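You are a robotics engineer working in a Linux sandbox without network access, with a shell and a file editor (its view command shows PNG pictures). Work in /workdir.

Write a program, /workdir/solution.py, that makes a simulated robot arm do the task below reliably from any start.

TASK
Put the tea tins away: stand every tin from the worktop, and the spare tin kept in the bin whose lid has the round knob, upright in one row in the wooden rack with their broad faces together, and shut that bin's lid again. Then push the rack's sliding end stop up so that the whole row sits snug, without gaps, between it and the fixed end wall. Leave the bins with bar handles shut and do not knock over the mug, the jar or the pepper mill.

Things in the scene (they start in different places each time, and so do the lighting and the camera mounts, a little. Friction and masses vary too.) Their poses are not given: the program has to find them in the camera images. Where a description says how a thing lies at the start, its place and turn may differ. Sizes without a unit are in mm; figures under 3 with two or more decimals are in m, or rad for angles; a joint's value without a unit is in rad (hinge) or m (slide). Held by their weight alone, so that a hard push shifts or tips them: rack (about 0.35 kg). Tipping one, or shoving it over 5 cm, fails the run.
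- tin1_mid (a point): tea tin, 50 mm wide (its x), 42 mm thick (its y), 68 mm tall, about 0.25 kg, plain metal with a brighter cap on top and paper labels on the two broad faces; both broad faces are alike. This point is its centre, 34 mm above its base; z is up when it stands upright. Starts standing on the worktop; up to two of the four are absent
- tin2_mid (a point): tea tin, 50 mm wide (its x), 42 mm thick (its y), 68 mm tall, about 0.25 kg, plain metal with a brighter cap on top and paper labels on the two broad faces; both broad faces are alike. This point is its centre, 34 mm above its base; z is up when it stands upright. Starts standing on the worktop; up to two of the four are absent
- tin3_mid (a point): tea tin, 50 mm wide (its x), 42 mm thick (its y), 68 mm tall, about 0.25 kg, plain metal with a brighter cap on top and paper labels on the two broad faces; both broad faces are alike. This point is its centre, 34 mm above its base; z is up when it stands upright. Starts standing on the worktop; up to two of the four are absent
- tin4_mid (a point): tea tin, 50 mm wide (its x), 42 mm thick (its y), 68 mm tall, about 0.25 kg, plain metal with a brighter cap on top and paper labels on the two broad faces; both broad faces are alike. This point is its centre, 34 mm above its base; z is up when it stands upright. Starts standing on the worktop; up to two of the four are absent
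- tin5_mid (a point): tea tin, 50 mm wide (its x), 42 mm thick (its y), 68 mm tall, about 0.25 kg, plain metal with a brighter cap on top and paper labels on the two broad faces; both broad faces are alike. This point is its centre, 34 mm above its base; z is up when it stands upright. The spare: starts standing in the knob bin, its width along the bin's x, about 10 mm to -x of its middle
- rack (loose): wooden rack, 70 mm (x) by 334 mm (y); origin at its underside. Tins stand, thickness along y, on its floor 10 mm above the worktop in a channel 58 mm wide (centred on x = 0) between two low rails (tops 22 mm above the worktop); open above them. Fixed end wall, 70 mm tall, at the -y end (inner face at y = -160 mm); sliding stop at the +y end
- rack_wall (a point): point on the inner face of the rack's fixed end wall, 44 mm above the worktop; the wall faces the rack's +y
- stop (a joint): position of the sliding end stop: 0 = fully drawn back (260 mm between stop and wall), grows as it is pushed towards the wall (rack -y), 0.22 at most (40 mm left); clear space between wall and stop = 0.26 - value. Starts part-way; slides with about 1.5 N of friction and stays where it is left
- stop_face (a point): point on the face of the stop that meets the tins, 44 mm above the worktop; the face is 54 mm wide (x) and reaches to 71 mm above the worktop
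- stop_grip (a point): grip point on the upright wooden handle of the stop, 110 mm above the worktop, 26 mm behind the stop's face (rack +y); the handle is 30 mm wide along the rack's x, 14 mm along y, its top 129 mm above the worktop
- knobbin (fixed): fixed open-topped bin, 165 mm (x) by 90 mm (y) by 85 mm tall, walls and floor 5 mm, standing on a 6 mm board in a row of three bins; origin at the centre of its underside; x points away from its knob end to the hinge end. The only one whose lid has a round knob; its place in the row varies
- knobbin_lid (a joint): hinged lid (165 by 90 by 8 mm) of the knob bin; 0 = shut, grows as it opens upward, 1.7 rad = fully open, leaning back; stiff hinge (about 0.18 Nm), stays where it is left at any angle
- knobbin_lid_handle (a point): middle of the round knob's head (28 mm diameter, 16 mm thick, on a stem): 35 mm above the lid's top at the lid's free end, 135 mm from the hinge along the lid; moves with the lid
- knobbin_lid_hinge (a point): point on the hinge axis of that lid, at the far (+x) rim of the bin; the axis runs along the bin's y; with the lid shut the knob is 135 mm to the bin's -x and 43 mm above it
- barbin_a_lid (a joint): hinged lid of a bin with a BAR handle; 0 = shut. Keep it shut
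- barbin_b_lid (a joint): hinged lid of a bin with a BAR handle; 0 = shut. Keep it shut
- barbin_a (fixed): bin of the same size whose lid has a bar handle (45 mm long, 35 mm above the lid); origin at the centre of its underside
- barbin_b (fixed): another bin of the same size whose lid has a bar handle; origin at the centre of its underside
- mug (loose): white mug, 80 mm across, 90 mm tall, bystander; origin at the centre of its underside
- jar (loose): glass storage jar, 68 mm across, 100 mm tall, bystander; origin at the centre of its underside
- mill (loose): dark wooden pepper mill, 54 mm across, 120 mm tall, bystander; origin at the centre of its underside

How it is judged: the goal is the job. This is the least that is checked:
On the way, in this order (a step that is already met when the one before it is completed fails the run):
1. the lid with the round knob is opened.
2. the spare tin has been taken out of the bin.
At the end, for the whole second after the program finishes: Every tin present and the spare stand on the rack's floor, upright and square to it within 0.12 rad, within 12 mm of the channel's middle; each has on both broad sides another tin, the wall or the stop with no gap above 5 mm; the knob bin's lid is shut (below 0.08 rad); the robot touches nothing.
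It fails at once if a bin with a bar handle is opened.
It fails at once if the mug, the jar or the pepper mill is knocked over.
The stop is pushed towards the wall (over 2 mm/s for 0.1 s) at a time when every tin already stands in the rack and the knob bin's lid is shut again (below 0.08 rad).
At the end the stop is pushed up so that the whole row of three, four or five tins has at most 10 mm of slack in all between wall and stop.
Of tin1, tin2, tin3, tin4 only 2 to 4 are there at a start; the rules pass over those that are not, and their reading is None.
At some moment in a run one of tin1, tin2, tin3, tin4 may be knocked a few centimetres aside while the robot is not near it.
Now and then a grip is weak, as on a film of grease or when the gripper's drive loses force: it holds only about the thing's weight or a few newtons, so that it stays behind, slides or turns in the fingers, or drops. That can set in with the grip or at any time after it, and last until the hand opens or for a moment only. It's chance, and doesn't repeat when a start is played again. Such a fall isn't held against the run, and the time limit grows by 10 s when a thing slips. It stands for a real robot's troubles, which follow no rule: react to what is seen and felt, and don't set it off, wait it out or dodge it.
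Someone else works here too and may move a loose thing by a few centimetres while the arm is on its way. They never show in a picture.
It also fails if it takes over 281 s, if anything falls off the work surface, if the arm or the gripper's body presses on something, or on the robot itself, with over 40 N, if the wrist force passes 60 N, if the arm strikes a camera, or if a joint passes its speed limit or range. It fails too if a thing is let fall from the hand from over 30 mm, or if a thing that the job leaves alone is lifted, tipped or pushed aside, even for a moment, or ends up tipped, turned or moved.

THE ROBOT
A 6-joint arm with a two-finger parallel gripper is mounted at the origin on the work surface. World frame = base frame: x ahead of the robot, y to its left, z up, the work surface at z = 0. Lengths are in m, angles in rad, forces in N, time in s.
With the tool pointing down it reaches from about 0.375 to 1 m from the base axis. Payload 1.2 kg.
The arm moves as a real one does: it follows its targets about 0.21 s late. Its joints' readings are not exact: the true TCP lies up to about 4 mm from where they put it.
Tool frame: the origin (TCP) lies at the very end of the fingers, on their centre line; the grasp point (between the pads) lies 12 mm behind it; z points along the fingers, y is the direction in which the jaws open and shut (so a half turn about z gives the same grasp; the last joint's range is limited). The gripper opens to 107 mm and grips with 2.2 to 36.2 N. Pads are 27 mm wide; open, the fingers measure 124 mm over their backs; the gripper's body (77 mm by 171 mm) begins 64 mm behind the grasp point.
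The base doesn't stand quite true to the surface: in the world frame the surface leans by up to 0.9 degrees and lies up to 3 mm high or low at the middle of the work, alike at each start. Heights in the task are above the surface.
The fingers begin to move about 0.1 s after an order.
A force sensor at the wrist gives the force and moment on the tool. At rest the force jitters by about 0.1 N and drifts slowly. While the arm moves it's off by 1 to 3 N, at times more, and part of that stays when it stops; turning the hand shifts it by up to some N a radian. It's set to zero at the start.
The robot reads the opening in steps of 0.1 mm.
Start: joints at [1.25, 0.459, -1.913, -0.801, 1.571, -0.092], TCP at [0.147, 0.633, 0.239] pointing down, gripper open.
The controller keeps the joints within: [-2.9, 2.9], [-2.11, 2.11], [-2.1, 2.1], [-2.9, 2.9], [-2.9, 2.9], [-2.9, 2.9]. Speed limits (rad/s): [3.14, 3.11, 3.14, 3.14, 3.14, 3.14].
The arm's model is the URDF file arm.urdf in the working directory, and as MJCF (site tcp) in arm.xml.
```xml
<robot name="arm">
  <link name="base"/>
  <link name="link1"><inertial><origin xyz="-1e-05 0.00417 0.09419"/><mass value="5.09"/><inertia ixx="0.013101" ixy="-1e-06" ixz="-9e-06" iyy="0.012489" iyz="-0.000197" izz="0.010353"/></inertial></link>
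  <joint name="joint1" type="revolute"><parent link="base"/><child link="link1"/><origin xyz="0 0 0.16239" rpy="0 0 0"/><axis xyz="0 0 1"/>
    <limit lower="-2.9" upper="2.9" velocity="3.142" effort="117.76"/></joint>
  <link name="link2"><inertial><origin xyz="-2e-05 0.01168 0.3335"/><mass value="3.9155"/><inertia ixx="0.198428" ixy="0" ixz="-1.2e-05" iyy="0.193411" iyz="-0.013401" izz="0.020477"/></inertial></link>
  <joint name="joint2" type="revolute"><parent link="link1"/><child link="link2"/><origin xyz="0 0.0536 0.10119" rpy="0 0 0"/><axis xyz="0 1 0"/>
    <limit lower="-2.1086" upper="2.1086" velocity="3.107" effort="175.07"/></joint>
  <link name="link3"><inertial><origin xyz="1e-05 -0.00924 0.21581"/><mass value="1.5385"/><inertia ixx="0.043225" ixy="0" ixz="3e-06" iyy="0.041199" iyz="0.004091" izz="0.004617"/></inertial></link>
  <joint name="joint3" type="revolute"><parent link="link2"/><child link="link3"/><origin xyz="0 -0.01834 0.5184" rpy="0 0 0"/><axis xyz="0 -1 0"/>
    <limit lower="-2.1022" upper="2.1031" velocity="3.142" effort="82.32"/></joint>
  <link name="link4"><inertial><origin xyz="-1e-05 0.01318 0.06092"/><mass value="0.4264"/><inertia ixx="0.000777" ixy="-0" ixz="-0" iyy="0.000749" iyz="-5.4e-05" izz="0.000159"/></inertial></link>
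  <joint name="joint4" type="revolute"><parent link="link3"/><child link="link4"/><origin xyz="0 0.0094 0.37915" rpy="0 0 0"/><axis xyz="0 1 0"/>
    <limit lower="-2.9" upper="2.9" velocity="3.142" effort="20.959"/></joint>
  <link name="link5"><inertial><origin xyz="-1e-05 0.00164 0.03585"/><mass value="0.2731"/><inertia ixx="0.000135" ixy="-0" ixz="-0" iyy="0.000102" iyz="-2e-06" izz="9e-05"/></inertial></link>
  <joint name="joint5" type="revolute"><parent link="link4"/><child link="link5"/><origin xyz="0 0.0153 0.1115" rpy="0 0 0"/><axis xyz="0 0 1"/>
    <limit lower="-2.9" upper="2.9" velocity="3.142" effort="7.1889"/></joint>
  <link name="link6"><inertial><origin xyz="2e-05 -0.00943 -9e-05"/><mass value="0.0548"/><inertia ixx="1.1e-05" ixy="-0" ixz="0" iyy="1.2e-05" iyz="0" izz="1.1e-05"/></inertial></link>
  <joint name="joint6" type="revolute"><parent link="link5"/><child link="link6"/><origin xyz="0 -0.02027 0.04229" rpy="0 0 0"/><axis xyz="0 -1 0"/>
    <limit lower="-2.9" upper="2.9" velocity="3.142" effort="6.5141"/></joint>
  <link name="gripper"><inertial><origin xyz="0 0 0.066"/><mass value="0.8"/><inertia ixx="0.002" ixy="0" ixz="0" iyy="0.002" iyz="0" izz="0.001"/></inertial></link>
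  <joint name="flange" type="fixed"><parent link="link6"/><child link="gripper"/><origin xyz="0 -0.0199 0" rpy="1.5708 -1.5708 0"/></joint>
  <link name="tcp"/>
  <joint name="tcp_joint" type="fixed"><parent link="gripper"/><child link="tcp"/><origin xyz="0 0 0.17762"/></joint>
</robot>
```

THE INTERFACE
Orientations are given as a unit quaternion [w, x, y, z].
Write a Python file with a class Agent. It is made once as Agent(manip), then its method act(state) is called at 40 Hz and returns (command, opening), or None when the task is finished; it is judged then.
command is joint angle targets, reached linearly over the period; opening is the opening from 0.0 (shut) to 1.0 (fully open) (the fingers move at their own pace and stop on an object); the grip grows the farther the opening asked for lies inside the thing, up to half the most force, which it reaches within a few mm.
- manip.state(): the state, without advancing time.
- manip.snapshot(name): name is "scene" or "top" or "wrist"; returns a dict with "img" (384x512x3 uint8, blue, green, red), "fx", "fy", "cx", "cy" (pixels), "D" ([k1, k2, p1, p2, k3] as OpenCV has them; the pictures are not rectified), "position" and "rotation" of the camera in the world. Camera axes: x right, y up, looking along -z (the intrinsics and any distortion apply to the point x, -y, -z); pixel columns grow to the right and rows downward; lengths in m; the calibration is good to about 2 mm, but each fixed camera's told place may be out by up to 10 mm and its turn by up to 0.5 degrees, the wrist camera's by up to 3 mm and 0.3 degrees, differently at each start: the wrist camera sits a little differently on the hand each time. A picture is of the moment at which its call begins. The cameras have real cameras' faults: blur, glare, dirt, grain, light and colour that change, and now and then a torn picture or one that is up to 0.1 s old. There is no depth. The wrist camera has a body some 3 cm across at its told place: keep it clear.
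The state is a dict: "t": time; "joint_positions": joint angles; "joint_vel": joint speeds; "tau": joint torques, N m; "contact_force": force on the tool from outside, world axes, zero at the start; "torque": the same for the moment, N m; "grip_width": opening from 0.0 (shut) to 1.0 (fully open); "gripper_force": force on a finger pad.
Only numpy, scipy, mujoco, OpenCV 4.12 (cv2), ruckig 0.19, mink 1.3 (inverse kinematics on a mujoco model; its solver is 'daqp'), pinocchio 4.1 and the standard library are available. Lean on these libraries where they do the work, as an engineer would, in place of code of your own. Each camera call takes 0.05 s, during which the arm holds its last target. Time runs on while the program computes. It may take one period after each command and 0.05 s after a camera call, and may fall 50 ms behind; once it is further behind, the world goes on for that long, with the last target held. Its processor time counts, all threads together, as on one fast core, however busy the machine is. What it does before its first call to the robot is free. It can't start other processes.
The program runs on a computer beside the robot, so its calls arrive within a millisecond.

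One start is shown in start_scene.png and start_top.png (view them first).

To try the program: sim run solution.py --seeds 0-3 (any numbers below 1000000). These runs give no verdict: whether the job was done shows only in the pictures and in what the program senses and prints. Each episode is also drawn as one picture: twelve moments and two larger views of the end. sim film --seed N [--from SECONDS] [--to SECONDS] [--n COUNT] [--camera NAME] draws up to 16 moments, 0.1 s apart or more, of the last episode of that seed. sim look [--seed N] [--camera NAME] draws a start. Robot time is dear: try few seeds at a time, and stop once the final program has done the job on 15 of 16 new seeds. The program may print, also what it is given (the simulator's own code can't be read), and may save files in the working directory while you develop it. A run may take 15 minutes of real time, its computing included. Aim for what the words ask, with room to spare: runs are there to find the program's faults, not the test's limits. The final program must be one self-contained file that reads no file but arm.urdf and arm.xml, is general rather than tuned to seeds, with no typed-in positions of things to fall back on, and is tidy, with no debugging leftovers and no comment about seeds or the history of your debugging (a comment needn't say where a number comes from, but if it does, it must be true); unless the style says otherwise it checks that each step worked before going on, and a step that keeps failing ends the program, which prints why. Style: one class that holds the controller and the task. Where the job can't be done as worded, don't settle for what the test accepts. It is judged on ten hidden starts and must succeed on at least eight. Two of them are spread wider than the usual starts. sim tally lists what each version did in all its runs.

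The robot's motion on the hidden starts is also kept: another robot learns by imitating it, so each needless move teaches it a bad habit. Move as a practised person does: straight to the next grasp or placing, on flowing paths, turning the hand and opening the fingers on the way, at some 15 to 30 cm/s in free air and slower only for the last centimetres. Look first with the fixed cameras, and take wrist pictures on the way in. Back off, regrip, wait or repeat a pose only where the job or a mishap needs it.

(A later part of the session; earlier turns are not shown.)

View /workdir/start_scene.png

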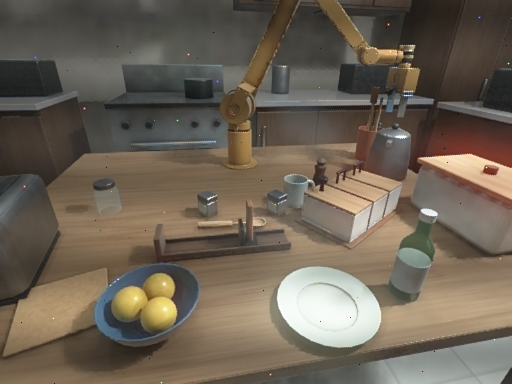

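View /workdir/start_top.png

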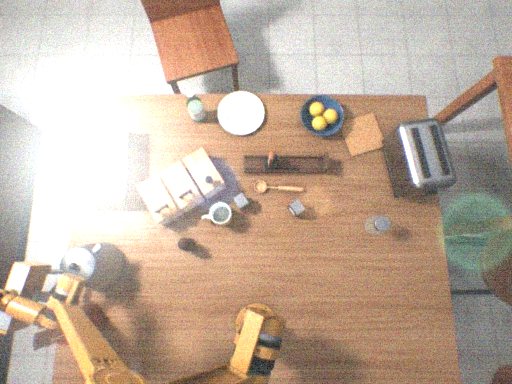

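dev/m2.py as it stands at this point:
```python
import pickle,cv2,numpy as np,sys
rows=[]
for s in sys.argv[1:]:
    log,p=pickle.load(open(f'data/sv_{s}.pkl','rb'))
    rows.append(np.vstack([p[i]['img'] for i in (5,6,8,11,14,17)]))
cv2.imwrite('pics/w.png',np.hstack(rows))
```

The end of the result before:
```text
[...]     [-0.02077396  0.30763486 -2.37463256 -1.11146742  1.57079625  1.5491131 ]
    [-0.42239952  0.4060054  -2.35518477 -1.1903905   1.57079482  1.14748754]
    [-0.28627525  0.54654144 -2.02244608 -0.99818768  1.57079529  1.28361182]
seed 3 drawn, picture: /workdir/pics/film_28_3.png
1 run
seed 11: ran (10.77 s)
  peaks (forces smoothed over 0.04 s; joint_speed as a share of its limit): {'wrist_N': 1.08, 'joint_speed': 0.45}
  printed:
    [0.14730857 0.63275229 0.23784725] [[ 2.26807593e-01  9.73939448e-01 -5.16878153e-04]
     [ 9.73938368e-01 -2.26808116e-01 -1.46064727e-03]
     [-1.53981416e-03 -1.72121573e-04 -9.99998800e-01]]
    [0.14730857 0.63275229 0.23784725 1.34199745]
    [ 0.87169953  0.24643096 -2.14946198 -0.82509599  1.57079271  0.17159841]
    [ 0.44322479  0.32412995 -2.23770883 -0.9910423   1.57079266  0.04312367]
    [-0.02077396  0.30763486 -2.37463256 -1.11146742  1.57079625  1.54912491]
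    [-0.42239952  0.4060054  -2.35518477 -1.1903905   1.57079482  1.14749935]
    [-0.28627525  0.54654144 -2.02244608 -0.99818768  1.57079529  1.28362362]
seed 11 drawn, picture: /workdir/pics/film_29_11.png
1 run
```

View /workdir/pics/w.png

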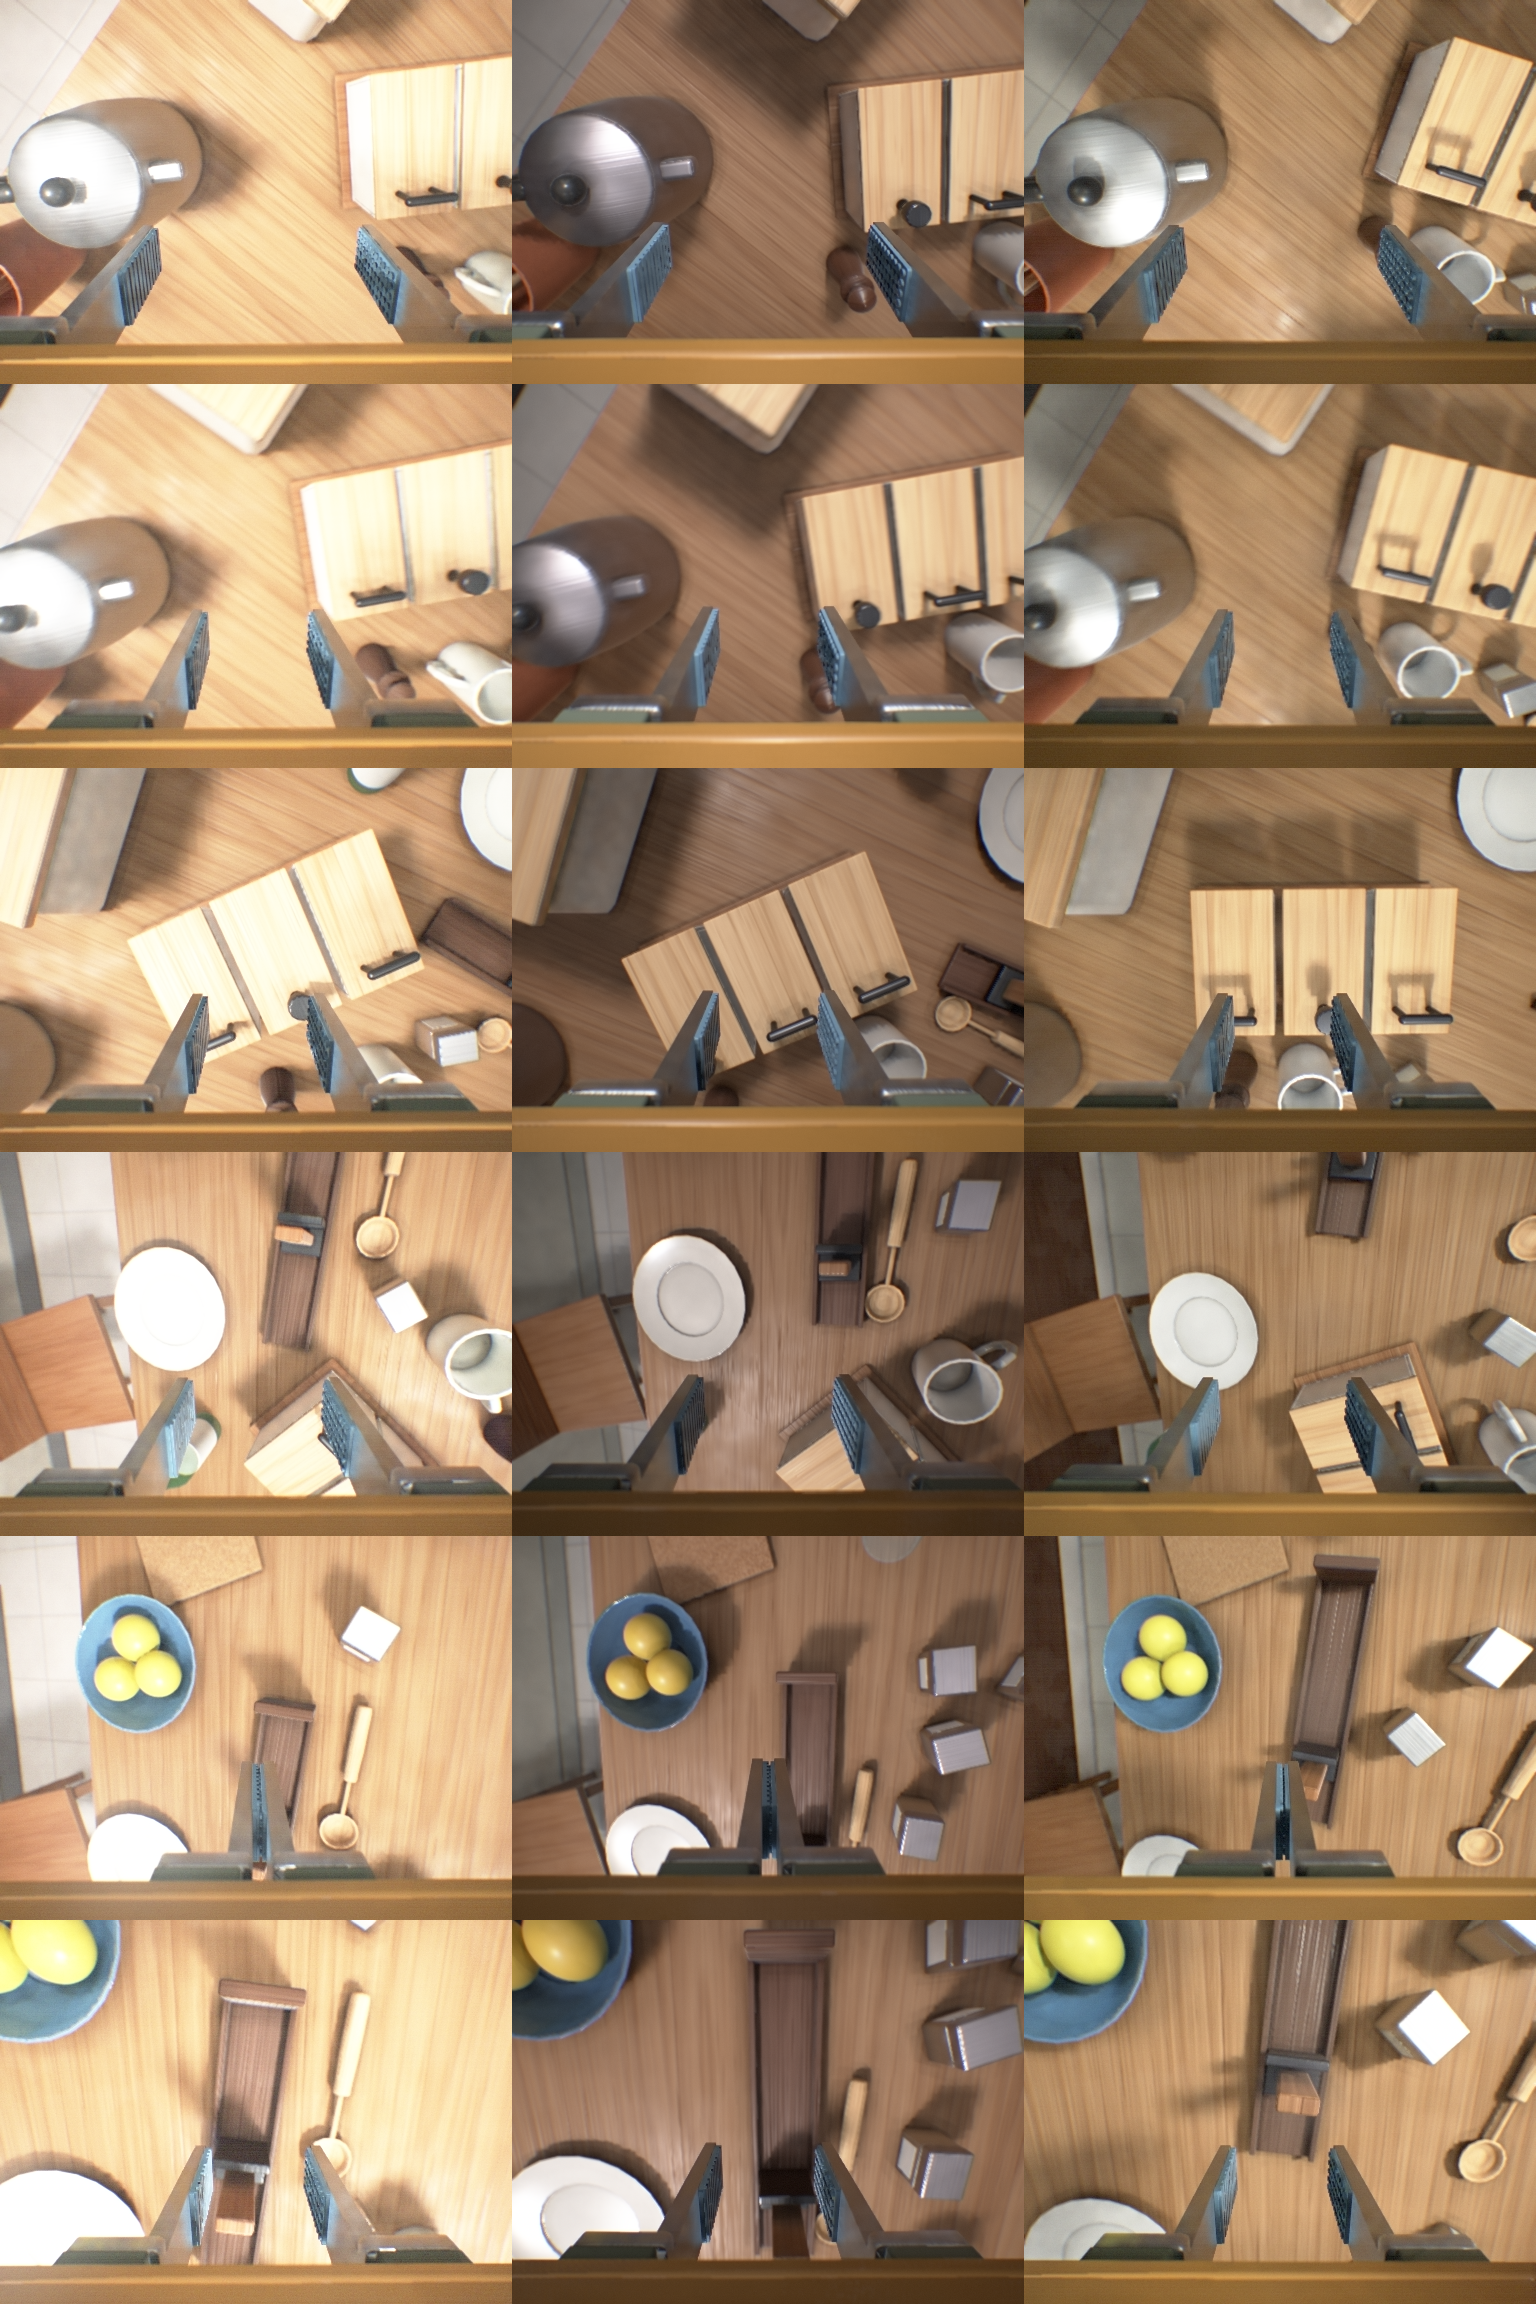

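```bash
cd /workdir; cat > dev/geo.py <<'E'
import pickle,cv2,numpy as np
from scipy.spatial.transform import Rotation as Rot
def cam(d):
    R=Rot.from_quat(d['rotation'],scalar_first=True).as_matrix()@np.diag([1,-1,-1.]); K=np.array([[d['fx'],0,d['cx']],[0,d['fy'],d['cy']],[0,0,1]])
    return R,np.array(d['position']),K,np.array(d['D'],float)
def proj(d,P):
    R,p,K,D=cam(d); return cv2.projectPoints(((P-p)@R).reshape(-1,3),np.zeros(3),np.zeros(3),K,D)[0].reshape(P.shape[:-1]+(2,))
def back(d,uv,z):
    R,p,K,D=cam(d); n=cv2.undistortPoints(np.array(uv,float).reshape(-1,1,2),K,D)[:,0]; r=np.c_[n,np.ones(len(n))]@R.T; return p+r*((z-p[2])/r[:,2:])
E
cat > dev/t1.py <<'E'
import sys; sys.path.insert(0,'dev')
from geo import *
pts={1:[(933,250),(1020,240),(1078,298),(1140,282),(833,195),(1055,140),(900,160)],4:[(962,697),(1101,778),(761,668),(1070,610)],6:[(447,1213),(262,1124),(430,1068),(192,1080)],7:[(1110,1218),(938,1122),(857,1067)],10:[(720,1520),(1070,1587)],3:[(111,690),(435,720)],16:[(712,730),(985,698)],0:[(137,207),(265,210)],5:[(1346,726)]}
for s,P in pts.items():
    d=pickle.load(open(f'data/cap_{s}.pkl','rb'))['top'][0]; k=s%12
    uv=(np.array(P)-[640*(k%3),440*(k//3)])/2+[110,80]
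    X=back(d,uv,.08); print(s,[(round(x,2),round(y,2),round(np.hypot(x,y),2)) for x,y,z in X.tolist()])
log,p=pickle.load(open('data/sv_0.pkl','rb'))
import mujoco
M=mujoco.MjModel.from_xml_path('arm.xml');D=mujoco.MjData(M)
for d in p[2:]:
    D.qpos[:]=d['st']['joint_positions'];mujoco.mj_kinematics(M,D);A=D.site_xmat[0].reshape(3,3);R,c,_,_=cam(d)
    print(D.site_xpos[0].round(3),(A.T@(c-D.site_xpos[0])).round(4),Rot.from_matrix(A.T@R).as_rotvec().round(4))
print(A.T@R)
for st,(q,o) in log[:110:2]: print(round(st['t'],3),q[[0,5]].round(4),st['joint_positions'][[0,5]].round(4),o,round(st['grip_width'],3),st['contact_force'].round(2))
E
python dev/t1.py
```

View /workdir/pics/film_28_3.png

```text
1 [(0.43, -0.0, np.float64(0.43)), (0.44, -0.17, np.float64(0.47)), (0.32, -0.26, np.float64(0.42)), (0.35, -0.38, np.float64(0.52)), (0.54, 0.19, np.float64(0.57)), (0.63, -0.25, np.float64(0.68)), (0.6, 0.05, np.float64(0.61))]
4 [(0.42, -0.06, np.float64(0.43)), (0.29, -0.33, np.float64(0.44)), (0.44, 0.32, np.float64(0.55)), (0.61, -0.26, np.float64(0.66))]
6 [(0.29, -0.31, np.float64(0.42)), (0.45, 0.03, np.float64(0.45)), (0.56, -0.29, np.float64(0.63)), (0.53, 0.17, np.float64(0.55))]
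7 [(0.3, -0.34, np.float64(0.46)), (0.45, -0.01, np.float64(0.45)), (0.53, 0.15, np.float64(0.56))]
10 [(0.5, 0.38, np.float64(0.63)), (0.38, -0.28, np.float64(0.48))]
3 [(0.4, 0.34, np.float64(0.53)), (0.36, -0.27, np.float64(0.45))]
16 [(0.32, 0.39, np.float64(0.51)), (0.43, -0.11, np.float64(0.45))]
0 [(0.53, 0.27, np.float64(0.59)), (0.51, 0.03, np.float64(0.51))]
5 [(0.4, 0.41, np.float64(0.57))]
[0.147 0.633 0.238] [ 0.077  -0.0024 -0.1567] [-0.2204 -0.2211  1.5601]
[0.184 0.59  0.245] [ 0.077  -0.0024 -0.1567] [-0.2203 -0.2211  1.5601]
[0.307 0.474 0.287] [ 0.077  -0.0024 -0.1567] [-0.2204 -0.2211  1.5601]
[0.314 0.468 0.29 ] [ 0.077  -0.0024 -0.1567] [-0.2205 -0.2211  1.5601]
[0.365 0.441 0.296] [ 0.077  -0.0024 -0.1567] [-0.2204 -0.221   1.5601]
[0.505 0.319 0.277] [ 0.077  -0.0024 -0.1566] [-0.2204 -0.2211  1.5601]
[0.512 0.31  0.274] [ 0.077  -0.0024 -0.1566] [-0.2204 -0.2211  1.5601]
[0.552 0.25  0.292] [ 0.077  -0.0024 -0.1567] [-0.2204 -0.2211  1.5601]
[0.617 0.054 0.308] [ 0.077  -0.0024 -0.1567] [-0.2204 -0.2211  1.56  ]
[0.618 0.047 0.307] [ 0.077  -0.0024 -0.1567] [-0.2204 -0.2211  1.5601]
[ 0.624 -0.     0.305] [ 0.077  -0.0024 -0.1567] [-0.2204 -0.221   1.5601]
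[ 0.606 -0.19   0.267] [ 0.077  -0.0024 -0.1567] [-0.2204 -0.2211  1.5601]
[ 0.602 -0.204  0.262] [ 0.077  -0.0024 -0.1567] [-0.2203 -0.2211  1.5601]
[ 0.601 -0.187  0.243] [ 0.077  -0.0024 -0.1567] [-0.2204 -0.221   1.5601]
[ 0.609 -0.124  0.172] [ 0.077  -0.0024 -0.1567] [-0.2204 -0.2211  1.5601]
[ 0.62  -0.12   0.171] [ 0.077  -0.0024 -0.1566] [-0.2204 -0.2211  1.5601]
[[-6.14671970e-04 -9.60719667e-01 -2.77519987e-01]
 [ 9.99999765e-01 -5.06214770e-04 -4.62458004e-04]
 [ 3.03807784e-04 -2.77520206e-01  9.60719753e-01]]
0.0 [ 1.2496 -0.0924] [ 1.2496 -0.0924] 1 1.0 [0. 0. 0.]
0.2 [ 1.2491 -0.092 ] [ 1.2496 -0.0924] 1 1.0 [-0.27 -0.04 -0.32]
0.25 [ 1.2476 -0.0904] [ 1.2496 -0.0924] 1 1.0 [-0.13 -0.21  0.02]
0.3 [ 1.2445 -0.0872] [ 1.2496 -0.0924] 1 1.0 [-0.14  0.04 -0.01]
0.35 [ 1.2395 -0.0819] [ 1.2495 -0.0922] 1 1.0 [-0.01  0.52  0.26]
0.4 [ 1.2321 -0.0745] [ 1.2489 -0.0911] 1 1.0 [-0.28  0.34  0.21]
0.45 [ 1.2223 -0.0648] [ 1.2471 -0.0889] 1 1.0 [-0.06  0.27  0.15]
0.5 [ 1.21   -0.0529] [ 1.2439 -0.0855] 1 1.0 [-0.31  0.39 -0.04]
0.55 [ 1.1952 -0.0391] [ 1.2389 -0.0803] 1 1.0 [-0.43  0.47 -0.73]
0.6 [ 1.1779 -0.0237] [ 1.2319 -0.0732] 1 1.0 [-0.67  0.26 -0.12]
0.65 [ 1.1584 -0.007 ] [ 1.2226 -0.0642] 1 1.0 [-0.43  1.14  0.05]
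0.7 [1.1369 0.0106] [ 1.211  -0.0533] 1 1.0 [-0.79  0.36 -0.04]
0.75 [1.1136 0.0286] [ 1.197  -0.0407] 1 1.0 [-0.86 -0.13  0.61]
0.8 [1.0891 0.0465] [ 1.1807 -0.0266] 1 1.0 [-0.3   0.5  -0.31]
0.9 [1.0637 0.0641] [1.1422 0.0047] 1 1.0 [ 0.61 -0.81 -0.19]
0.95 [1.038  0.0809] [1.1233 0.0185] 1 1.0 [ 0.85 -1.37 -0.34]
1.0 [1.0126 0.0967] [1.1061 0.0317] 1 1.0 [ 1.    0.07 -0.45]
1.05 [0.988  0.1112] [1.0877 0.0455] 1 1.0 [0.78 0.02 0.08]
1.1 [0.9648 0.1242] [1.0671 0.06  ] 1 1.0 [ 1.11 -0.18 -0.41]
1.15 [0.9436 0.1357] [1.0448 0.0747] 1 1.0 [ 1.63 -0.6  -0.54]
1.2 [0.9247 0.1455] [1.0217 0.0891] 1 1.0 [ 2.11 -0.15 -0.84]
1.25 [0.9087 0.1536] [0.9985 0.1029] 1 1.0 [ 1.46 -0.86 -0.22]
1.3 [0.8956 0.1601] [0.976  0.1157] 1 1.0 [ 1.21 -1.17 -0.17]
1.35 [0.8857 0.1649] [0.9551 0.1272] 1 1.0 [ 1.98 -0.66 -0.67]
1.4 [0.8787 0.1683] [0.9362 0.1373] 1 1.0 [ 2.45 -0.25 -0.13]
1.45 [0.8744 0.1703] [0.9195 0.146 ] 1 1.0 [ 2.38 -1.94  0.3 ]
1.5 [0.8723 0.1713] [0.9055 0.1531] 1 1.0 [ 2.66 -0.86  0.27]
1.55 [0.8717 0.1716] [0.8946 0.1588] 1 1.0 [ 2.62 -1.22  0.38]
1.65 [0.8717 0.1716] [0.8809 0.1661] 1 1.0 [ 2.81 -0.92  0.54]
1.7 [0.8717 0.1716] [0.8774 0.1681] 1 1.0 [ 2.54 -1.45  0.09]
1.75 [0.8717 0.1716] [0.8754 0.1695] 1 1.0 [ 2.87 -1.07 -0.19]
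1.8 [0.8717 0.1716] [0.8742 0.1703] 1 1.0 [ 2.47 -1.18  0.04]
1.85 [0.8717 0.1716] [0.8736 0.1708] 1 1.0 [ 2.69 -0.86 -0.07]
1.9 [0.8717 0.1716] [0.8732 0.1711] 1 1.0 [ 2.58 -0.97  0.04]
1.95 [0.8717 0.1716] [0.873  0.1713] 1 1.0 [ 2.71 -1.08  0.15]
2.0 [0.8717 0.1716] [0.8728 0.1714] 1 1.0 [ 2.43 -1.37  0.25]
2.1 [0.8715 0.1715] [0.8724 0.1715] 0.5 1.0 [ 2.42 -1.21  0.02]
2.15 [0.8702 0.1711] [0.8723 0.1715] 0.5 1.0 [ 2.38 -1.   -0.28]
2.2 [0.8669 0.1702] [0.8722 0.1716] 0.5 0.985 [ 2.15 -1.09 -0.09]
2.25 [0.8609 0.1685] [0.8718 0.1716] 0.5 0.921 [ 2.14 -0.9  -0.08]
2.3 [0.8519 0.166 ] [0.871  0.1715] 0.5 0.834 [ 1.99 -0.75  0.07]
2.35 [0.8396 0.1624] [0.869  0.1712] 0.5 0.739 [ 2.11 -1.22  0.04]
2.4 [0.8239 0.1578] [0.8654 0.17  ] 0.5 0.642 [ 1.95 -0.79 -0.15]
2.45 [0.8049 0.1522] [0.8595 0.1681] 0.5 0.555 [ 1.79 -0.51 -0.07]
2.5 [0.7828 0.1456] [0.8509 0.1655] 0.5 0.519 [ 1.61 -1.03  0.11]
2.55 [0.7579 0.1381] [0.8394 0.1621] 0.5 0.507 [ 1.86 -1.01 -0.03]
2.6 [0.7308 0.1298] [0.8248 0.1578] 0.5 0.503 [ 1.71 -1.36  0.15]
2.65 [0.702  0.1209] [0.8071 0.1526] 0.5 0.501 [ 2.39 -1.    0.3 ]
2.7 [0.6722 0.1116] [0.7867 0.1465] 0.5 0.501 [ 2.11 -0.4  -0.2 ]
2.8 [0.642  0.1022] [0.7385 0.1321] 0.5 0.5 [ 3.66 -1.63 -0.25]
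2.85 [0.6121 0.093 ] [0.7151 0.1254] 0.5 0.5 [ 3.24 -2.49  0.83]
2.9 [0.5834 0.0842] [0.6939 0.1189] 0.5 0.5 [ 2.98 -1.92  0.72]
2.95 [0.5564 0.0759] [0.6717 0.1118] 0.5 0.5 [ 2.77 -1.2   0.91]
3.0 [0.5316 0.0685] [0.6473 0.1042] 0.5 0.5 [ 2.14 -2.8   1.03]
3.05 [0.5096 0.062 ] [0.6215 0.0962] 0.5 0.5 [ 2.76 -2.38  1.33]
```

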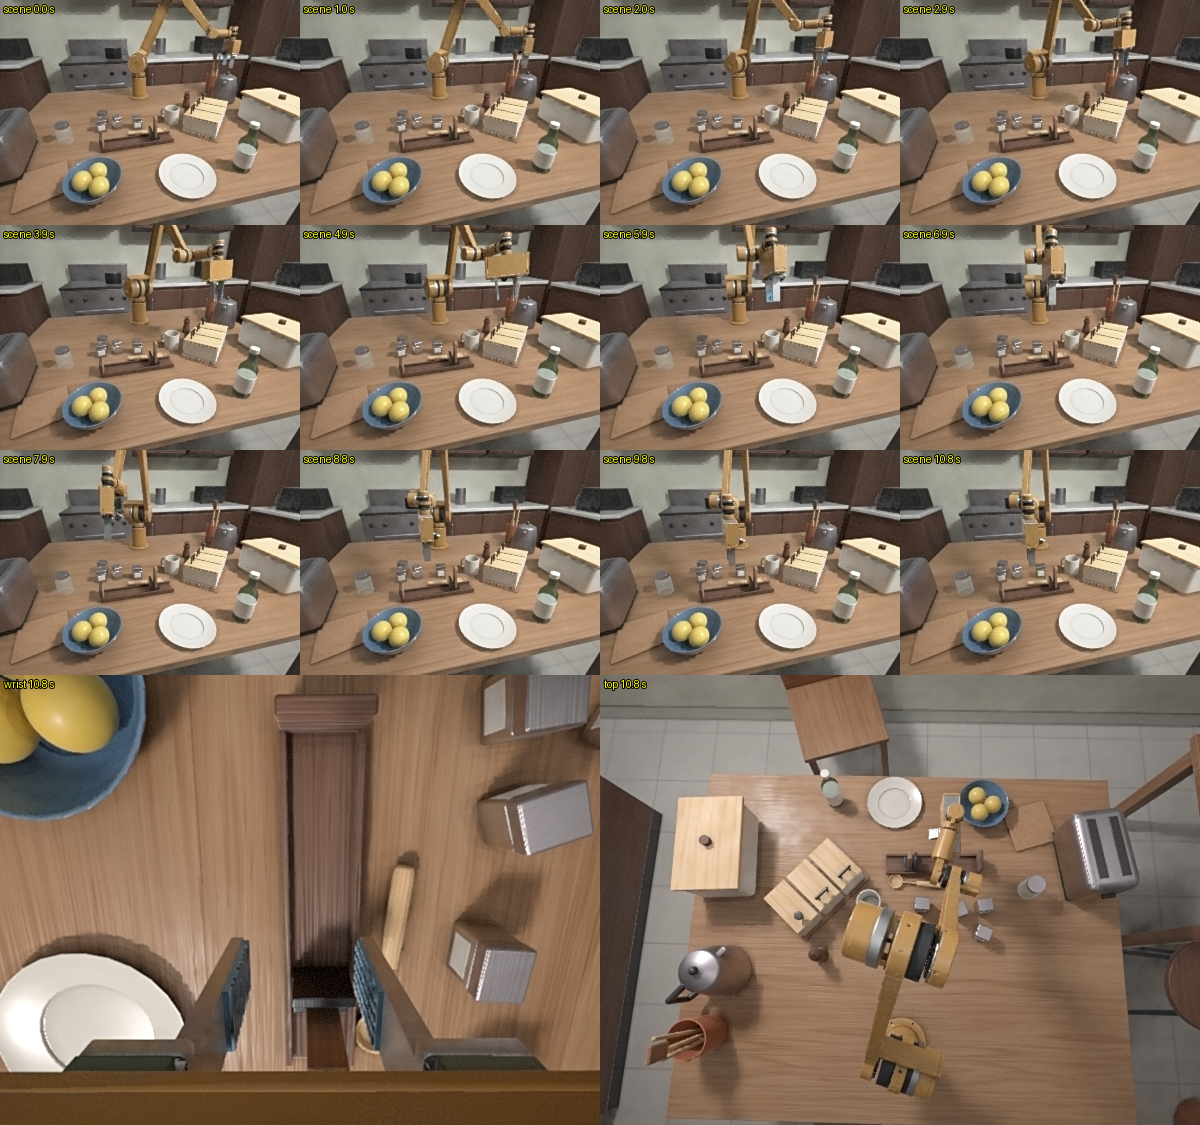

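```bash
cd /workdir; cat > dev/arm.py <<'E'
import pickle, numpy as np
exec(open('dev/survey.py').read().split('    def run')[0]+'''
    def mv(s,t,T,op=.5):
        q=s.q; t=np.array(t); n=int(T*40)
        for i in range(1,n+16):
            u=min(i/n,1); u=u**3*(10-15*u+6*u*u); yield q+(t-q)*u,op
        s.q=t
    def run(s):
        s.q=s.st['joint_positions'].copy()
        yield from s.mv([1.1,.2,-1.75,-.38,1.571,0],1.2,1)
        for t,T in (([0,0,-1.6,0,1.571,0],1.6),([0,0,-1.6,0,0,0],1.2),([0,0,-1.6,0,0,1.571],1.2),([-.2,.9,-.7,1.54,0,1.571],2),([-.2,.9,-1.,2.4,-1.571,1.571],1.5)):
            yield from s.mv(t,T,.5); s.snap('top'); s.snap('scene'); s.snap()
        R=Rot.from_euler('z',-1.571).as_matrix()@np.diag([1,-1,-1.])
        q=s.ik(np.array([.58,-.15,.2]),R,np.array([-.2,.9,-1.2,2.6,-1.571,-1.5])); print(q)
        yield from s.mv(q,2)
        for x in np.arange(.58,.70,.001):
            q=s.ik(np.array([x,-.15,.2]),R,q)
            if q[3]>2.89: break
            if int(x*1000+.5)%10==0: print(round(x,3),q.round(2),s.st['joint_positions'].round(2),s.st['tau'].round(2),s.st['contact_force'].round(1))
            yield q,.5
        s.snap('top'); s.snap('scene'); s.snap()
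''')
E
sim run dev/arm.py --seeds 12; mv data/sv_tmp.pkl data/arm.pkl; python -c "
import pickle,cv2,numpy as np
l,p=pickle.load(open('data/arm.pkl','rb'))
I=[d['img'] for d in p if d['name']!='wrist']
cv2.imwrite('pics/w.png',np.vstack([np.hstack(I[i:i+4]) for i in (0,4,8)]))"
```

View /workdir/pics/w.png

```text
seed 12: ran (17.4 s)
  peaks (forces smoothed over 0.04 s; joint_speed as a share of its limit): {'wrist_N': 1.19, 'joint_speed': 1.01}; upsets: ['tin2 knocked at 15.7 s']
  printed:
    [-0.35332978  0.90751492 -1.11344324  2.69143426 -1.57079506 -1.92392611]
    0.58 [-0.35  0.91 -1.11  2.69 -1.57 -1.92] [-0.35  0.91 -1.11  2.69 -1.57 -1.92] [ -1.21 -26.27   5.5    2.18   0.05  -0.09] [1.6 0.7 0.4]
    0.59 [-0.35  0.93 -1.07  2.71 -1.57 -1.92] [-0.35  0.91 -1.1   2.7  -1.57 -1.92] [  1.61 -23.85   7.48   2.18   0.07   0.1 ] [1.1 0.7 0.3]
    0.6 [-0.34  0.95 -1.03  2.74 -1.57 -1.91] [-0.35  0.93 -1.07  2.72 -1.57 -1.92] [  0.93 -26.59   7.19   2.19   0.08   0.09] [ 1.2  0.9 -0.1]
    0.61 [-0.34  0.97 -0.98  2.76 -1.57 -1.91] [-0.34  0.95 -1.02  2.74 -1.57 -1.91] [  0.92 -26.79   7.24   2.19   0.08   0.1 ] [1.6 0.7 0.4]
    0.62 [-0.33  0.99 -0.93  2.79 -1.57 -1.9 ] [-0.34  0.97 -0.98  2.77 -1.57 -1.91] [  0.95 -27.23   7.32   2.19   0.08   0.09] [ 1.2  0.5 -0. ]
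    0.63 [-0.33  1.01 -0.88  2.82 -1.57 -1.9 ] [-0.33  0.99 -0.93  2.79 -1.57 -1.9 ] [  0.94 -27.63   7.42   2.19   0.08   0.09] [ 1.4  0.5 -0.1]
    0.64 [-0.32  1.03 -0.83  2.85 -1.57 -1.89] [-0.33  1.01 -0.88  2.82 -1.57 -1.9 ] [  0.93 -28.03   7.5    2.19   0.09   0.1 ] [ 1.5  0.9 -0.2]
    0.65 [-0.32  1.06 -0.78  2.88 -1.57 -1.89] [-0.32  1.04 -0.83  2.85 -1.57 -1.89] [  0.94 -28.42   7.6    2.19   0.09   0.09] [1.2 0.6 0.1]
seed 12 drawn, picture: /workdir/pics/film_30_12.png
1 run
```

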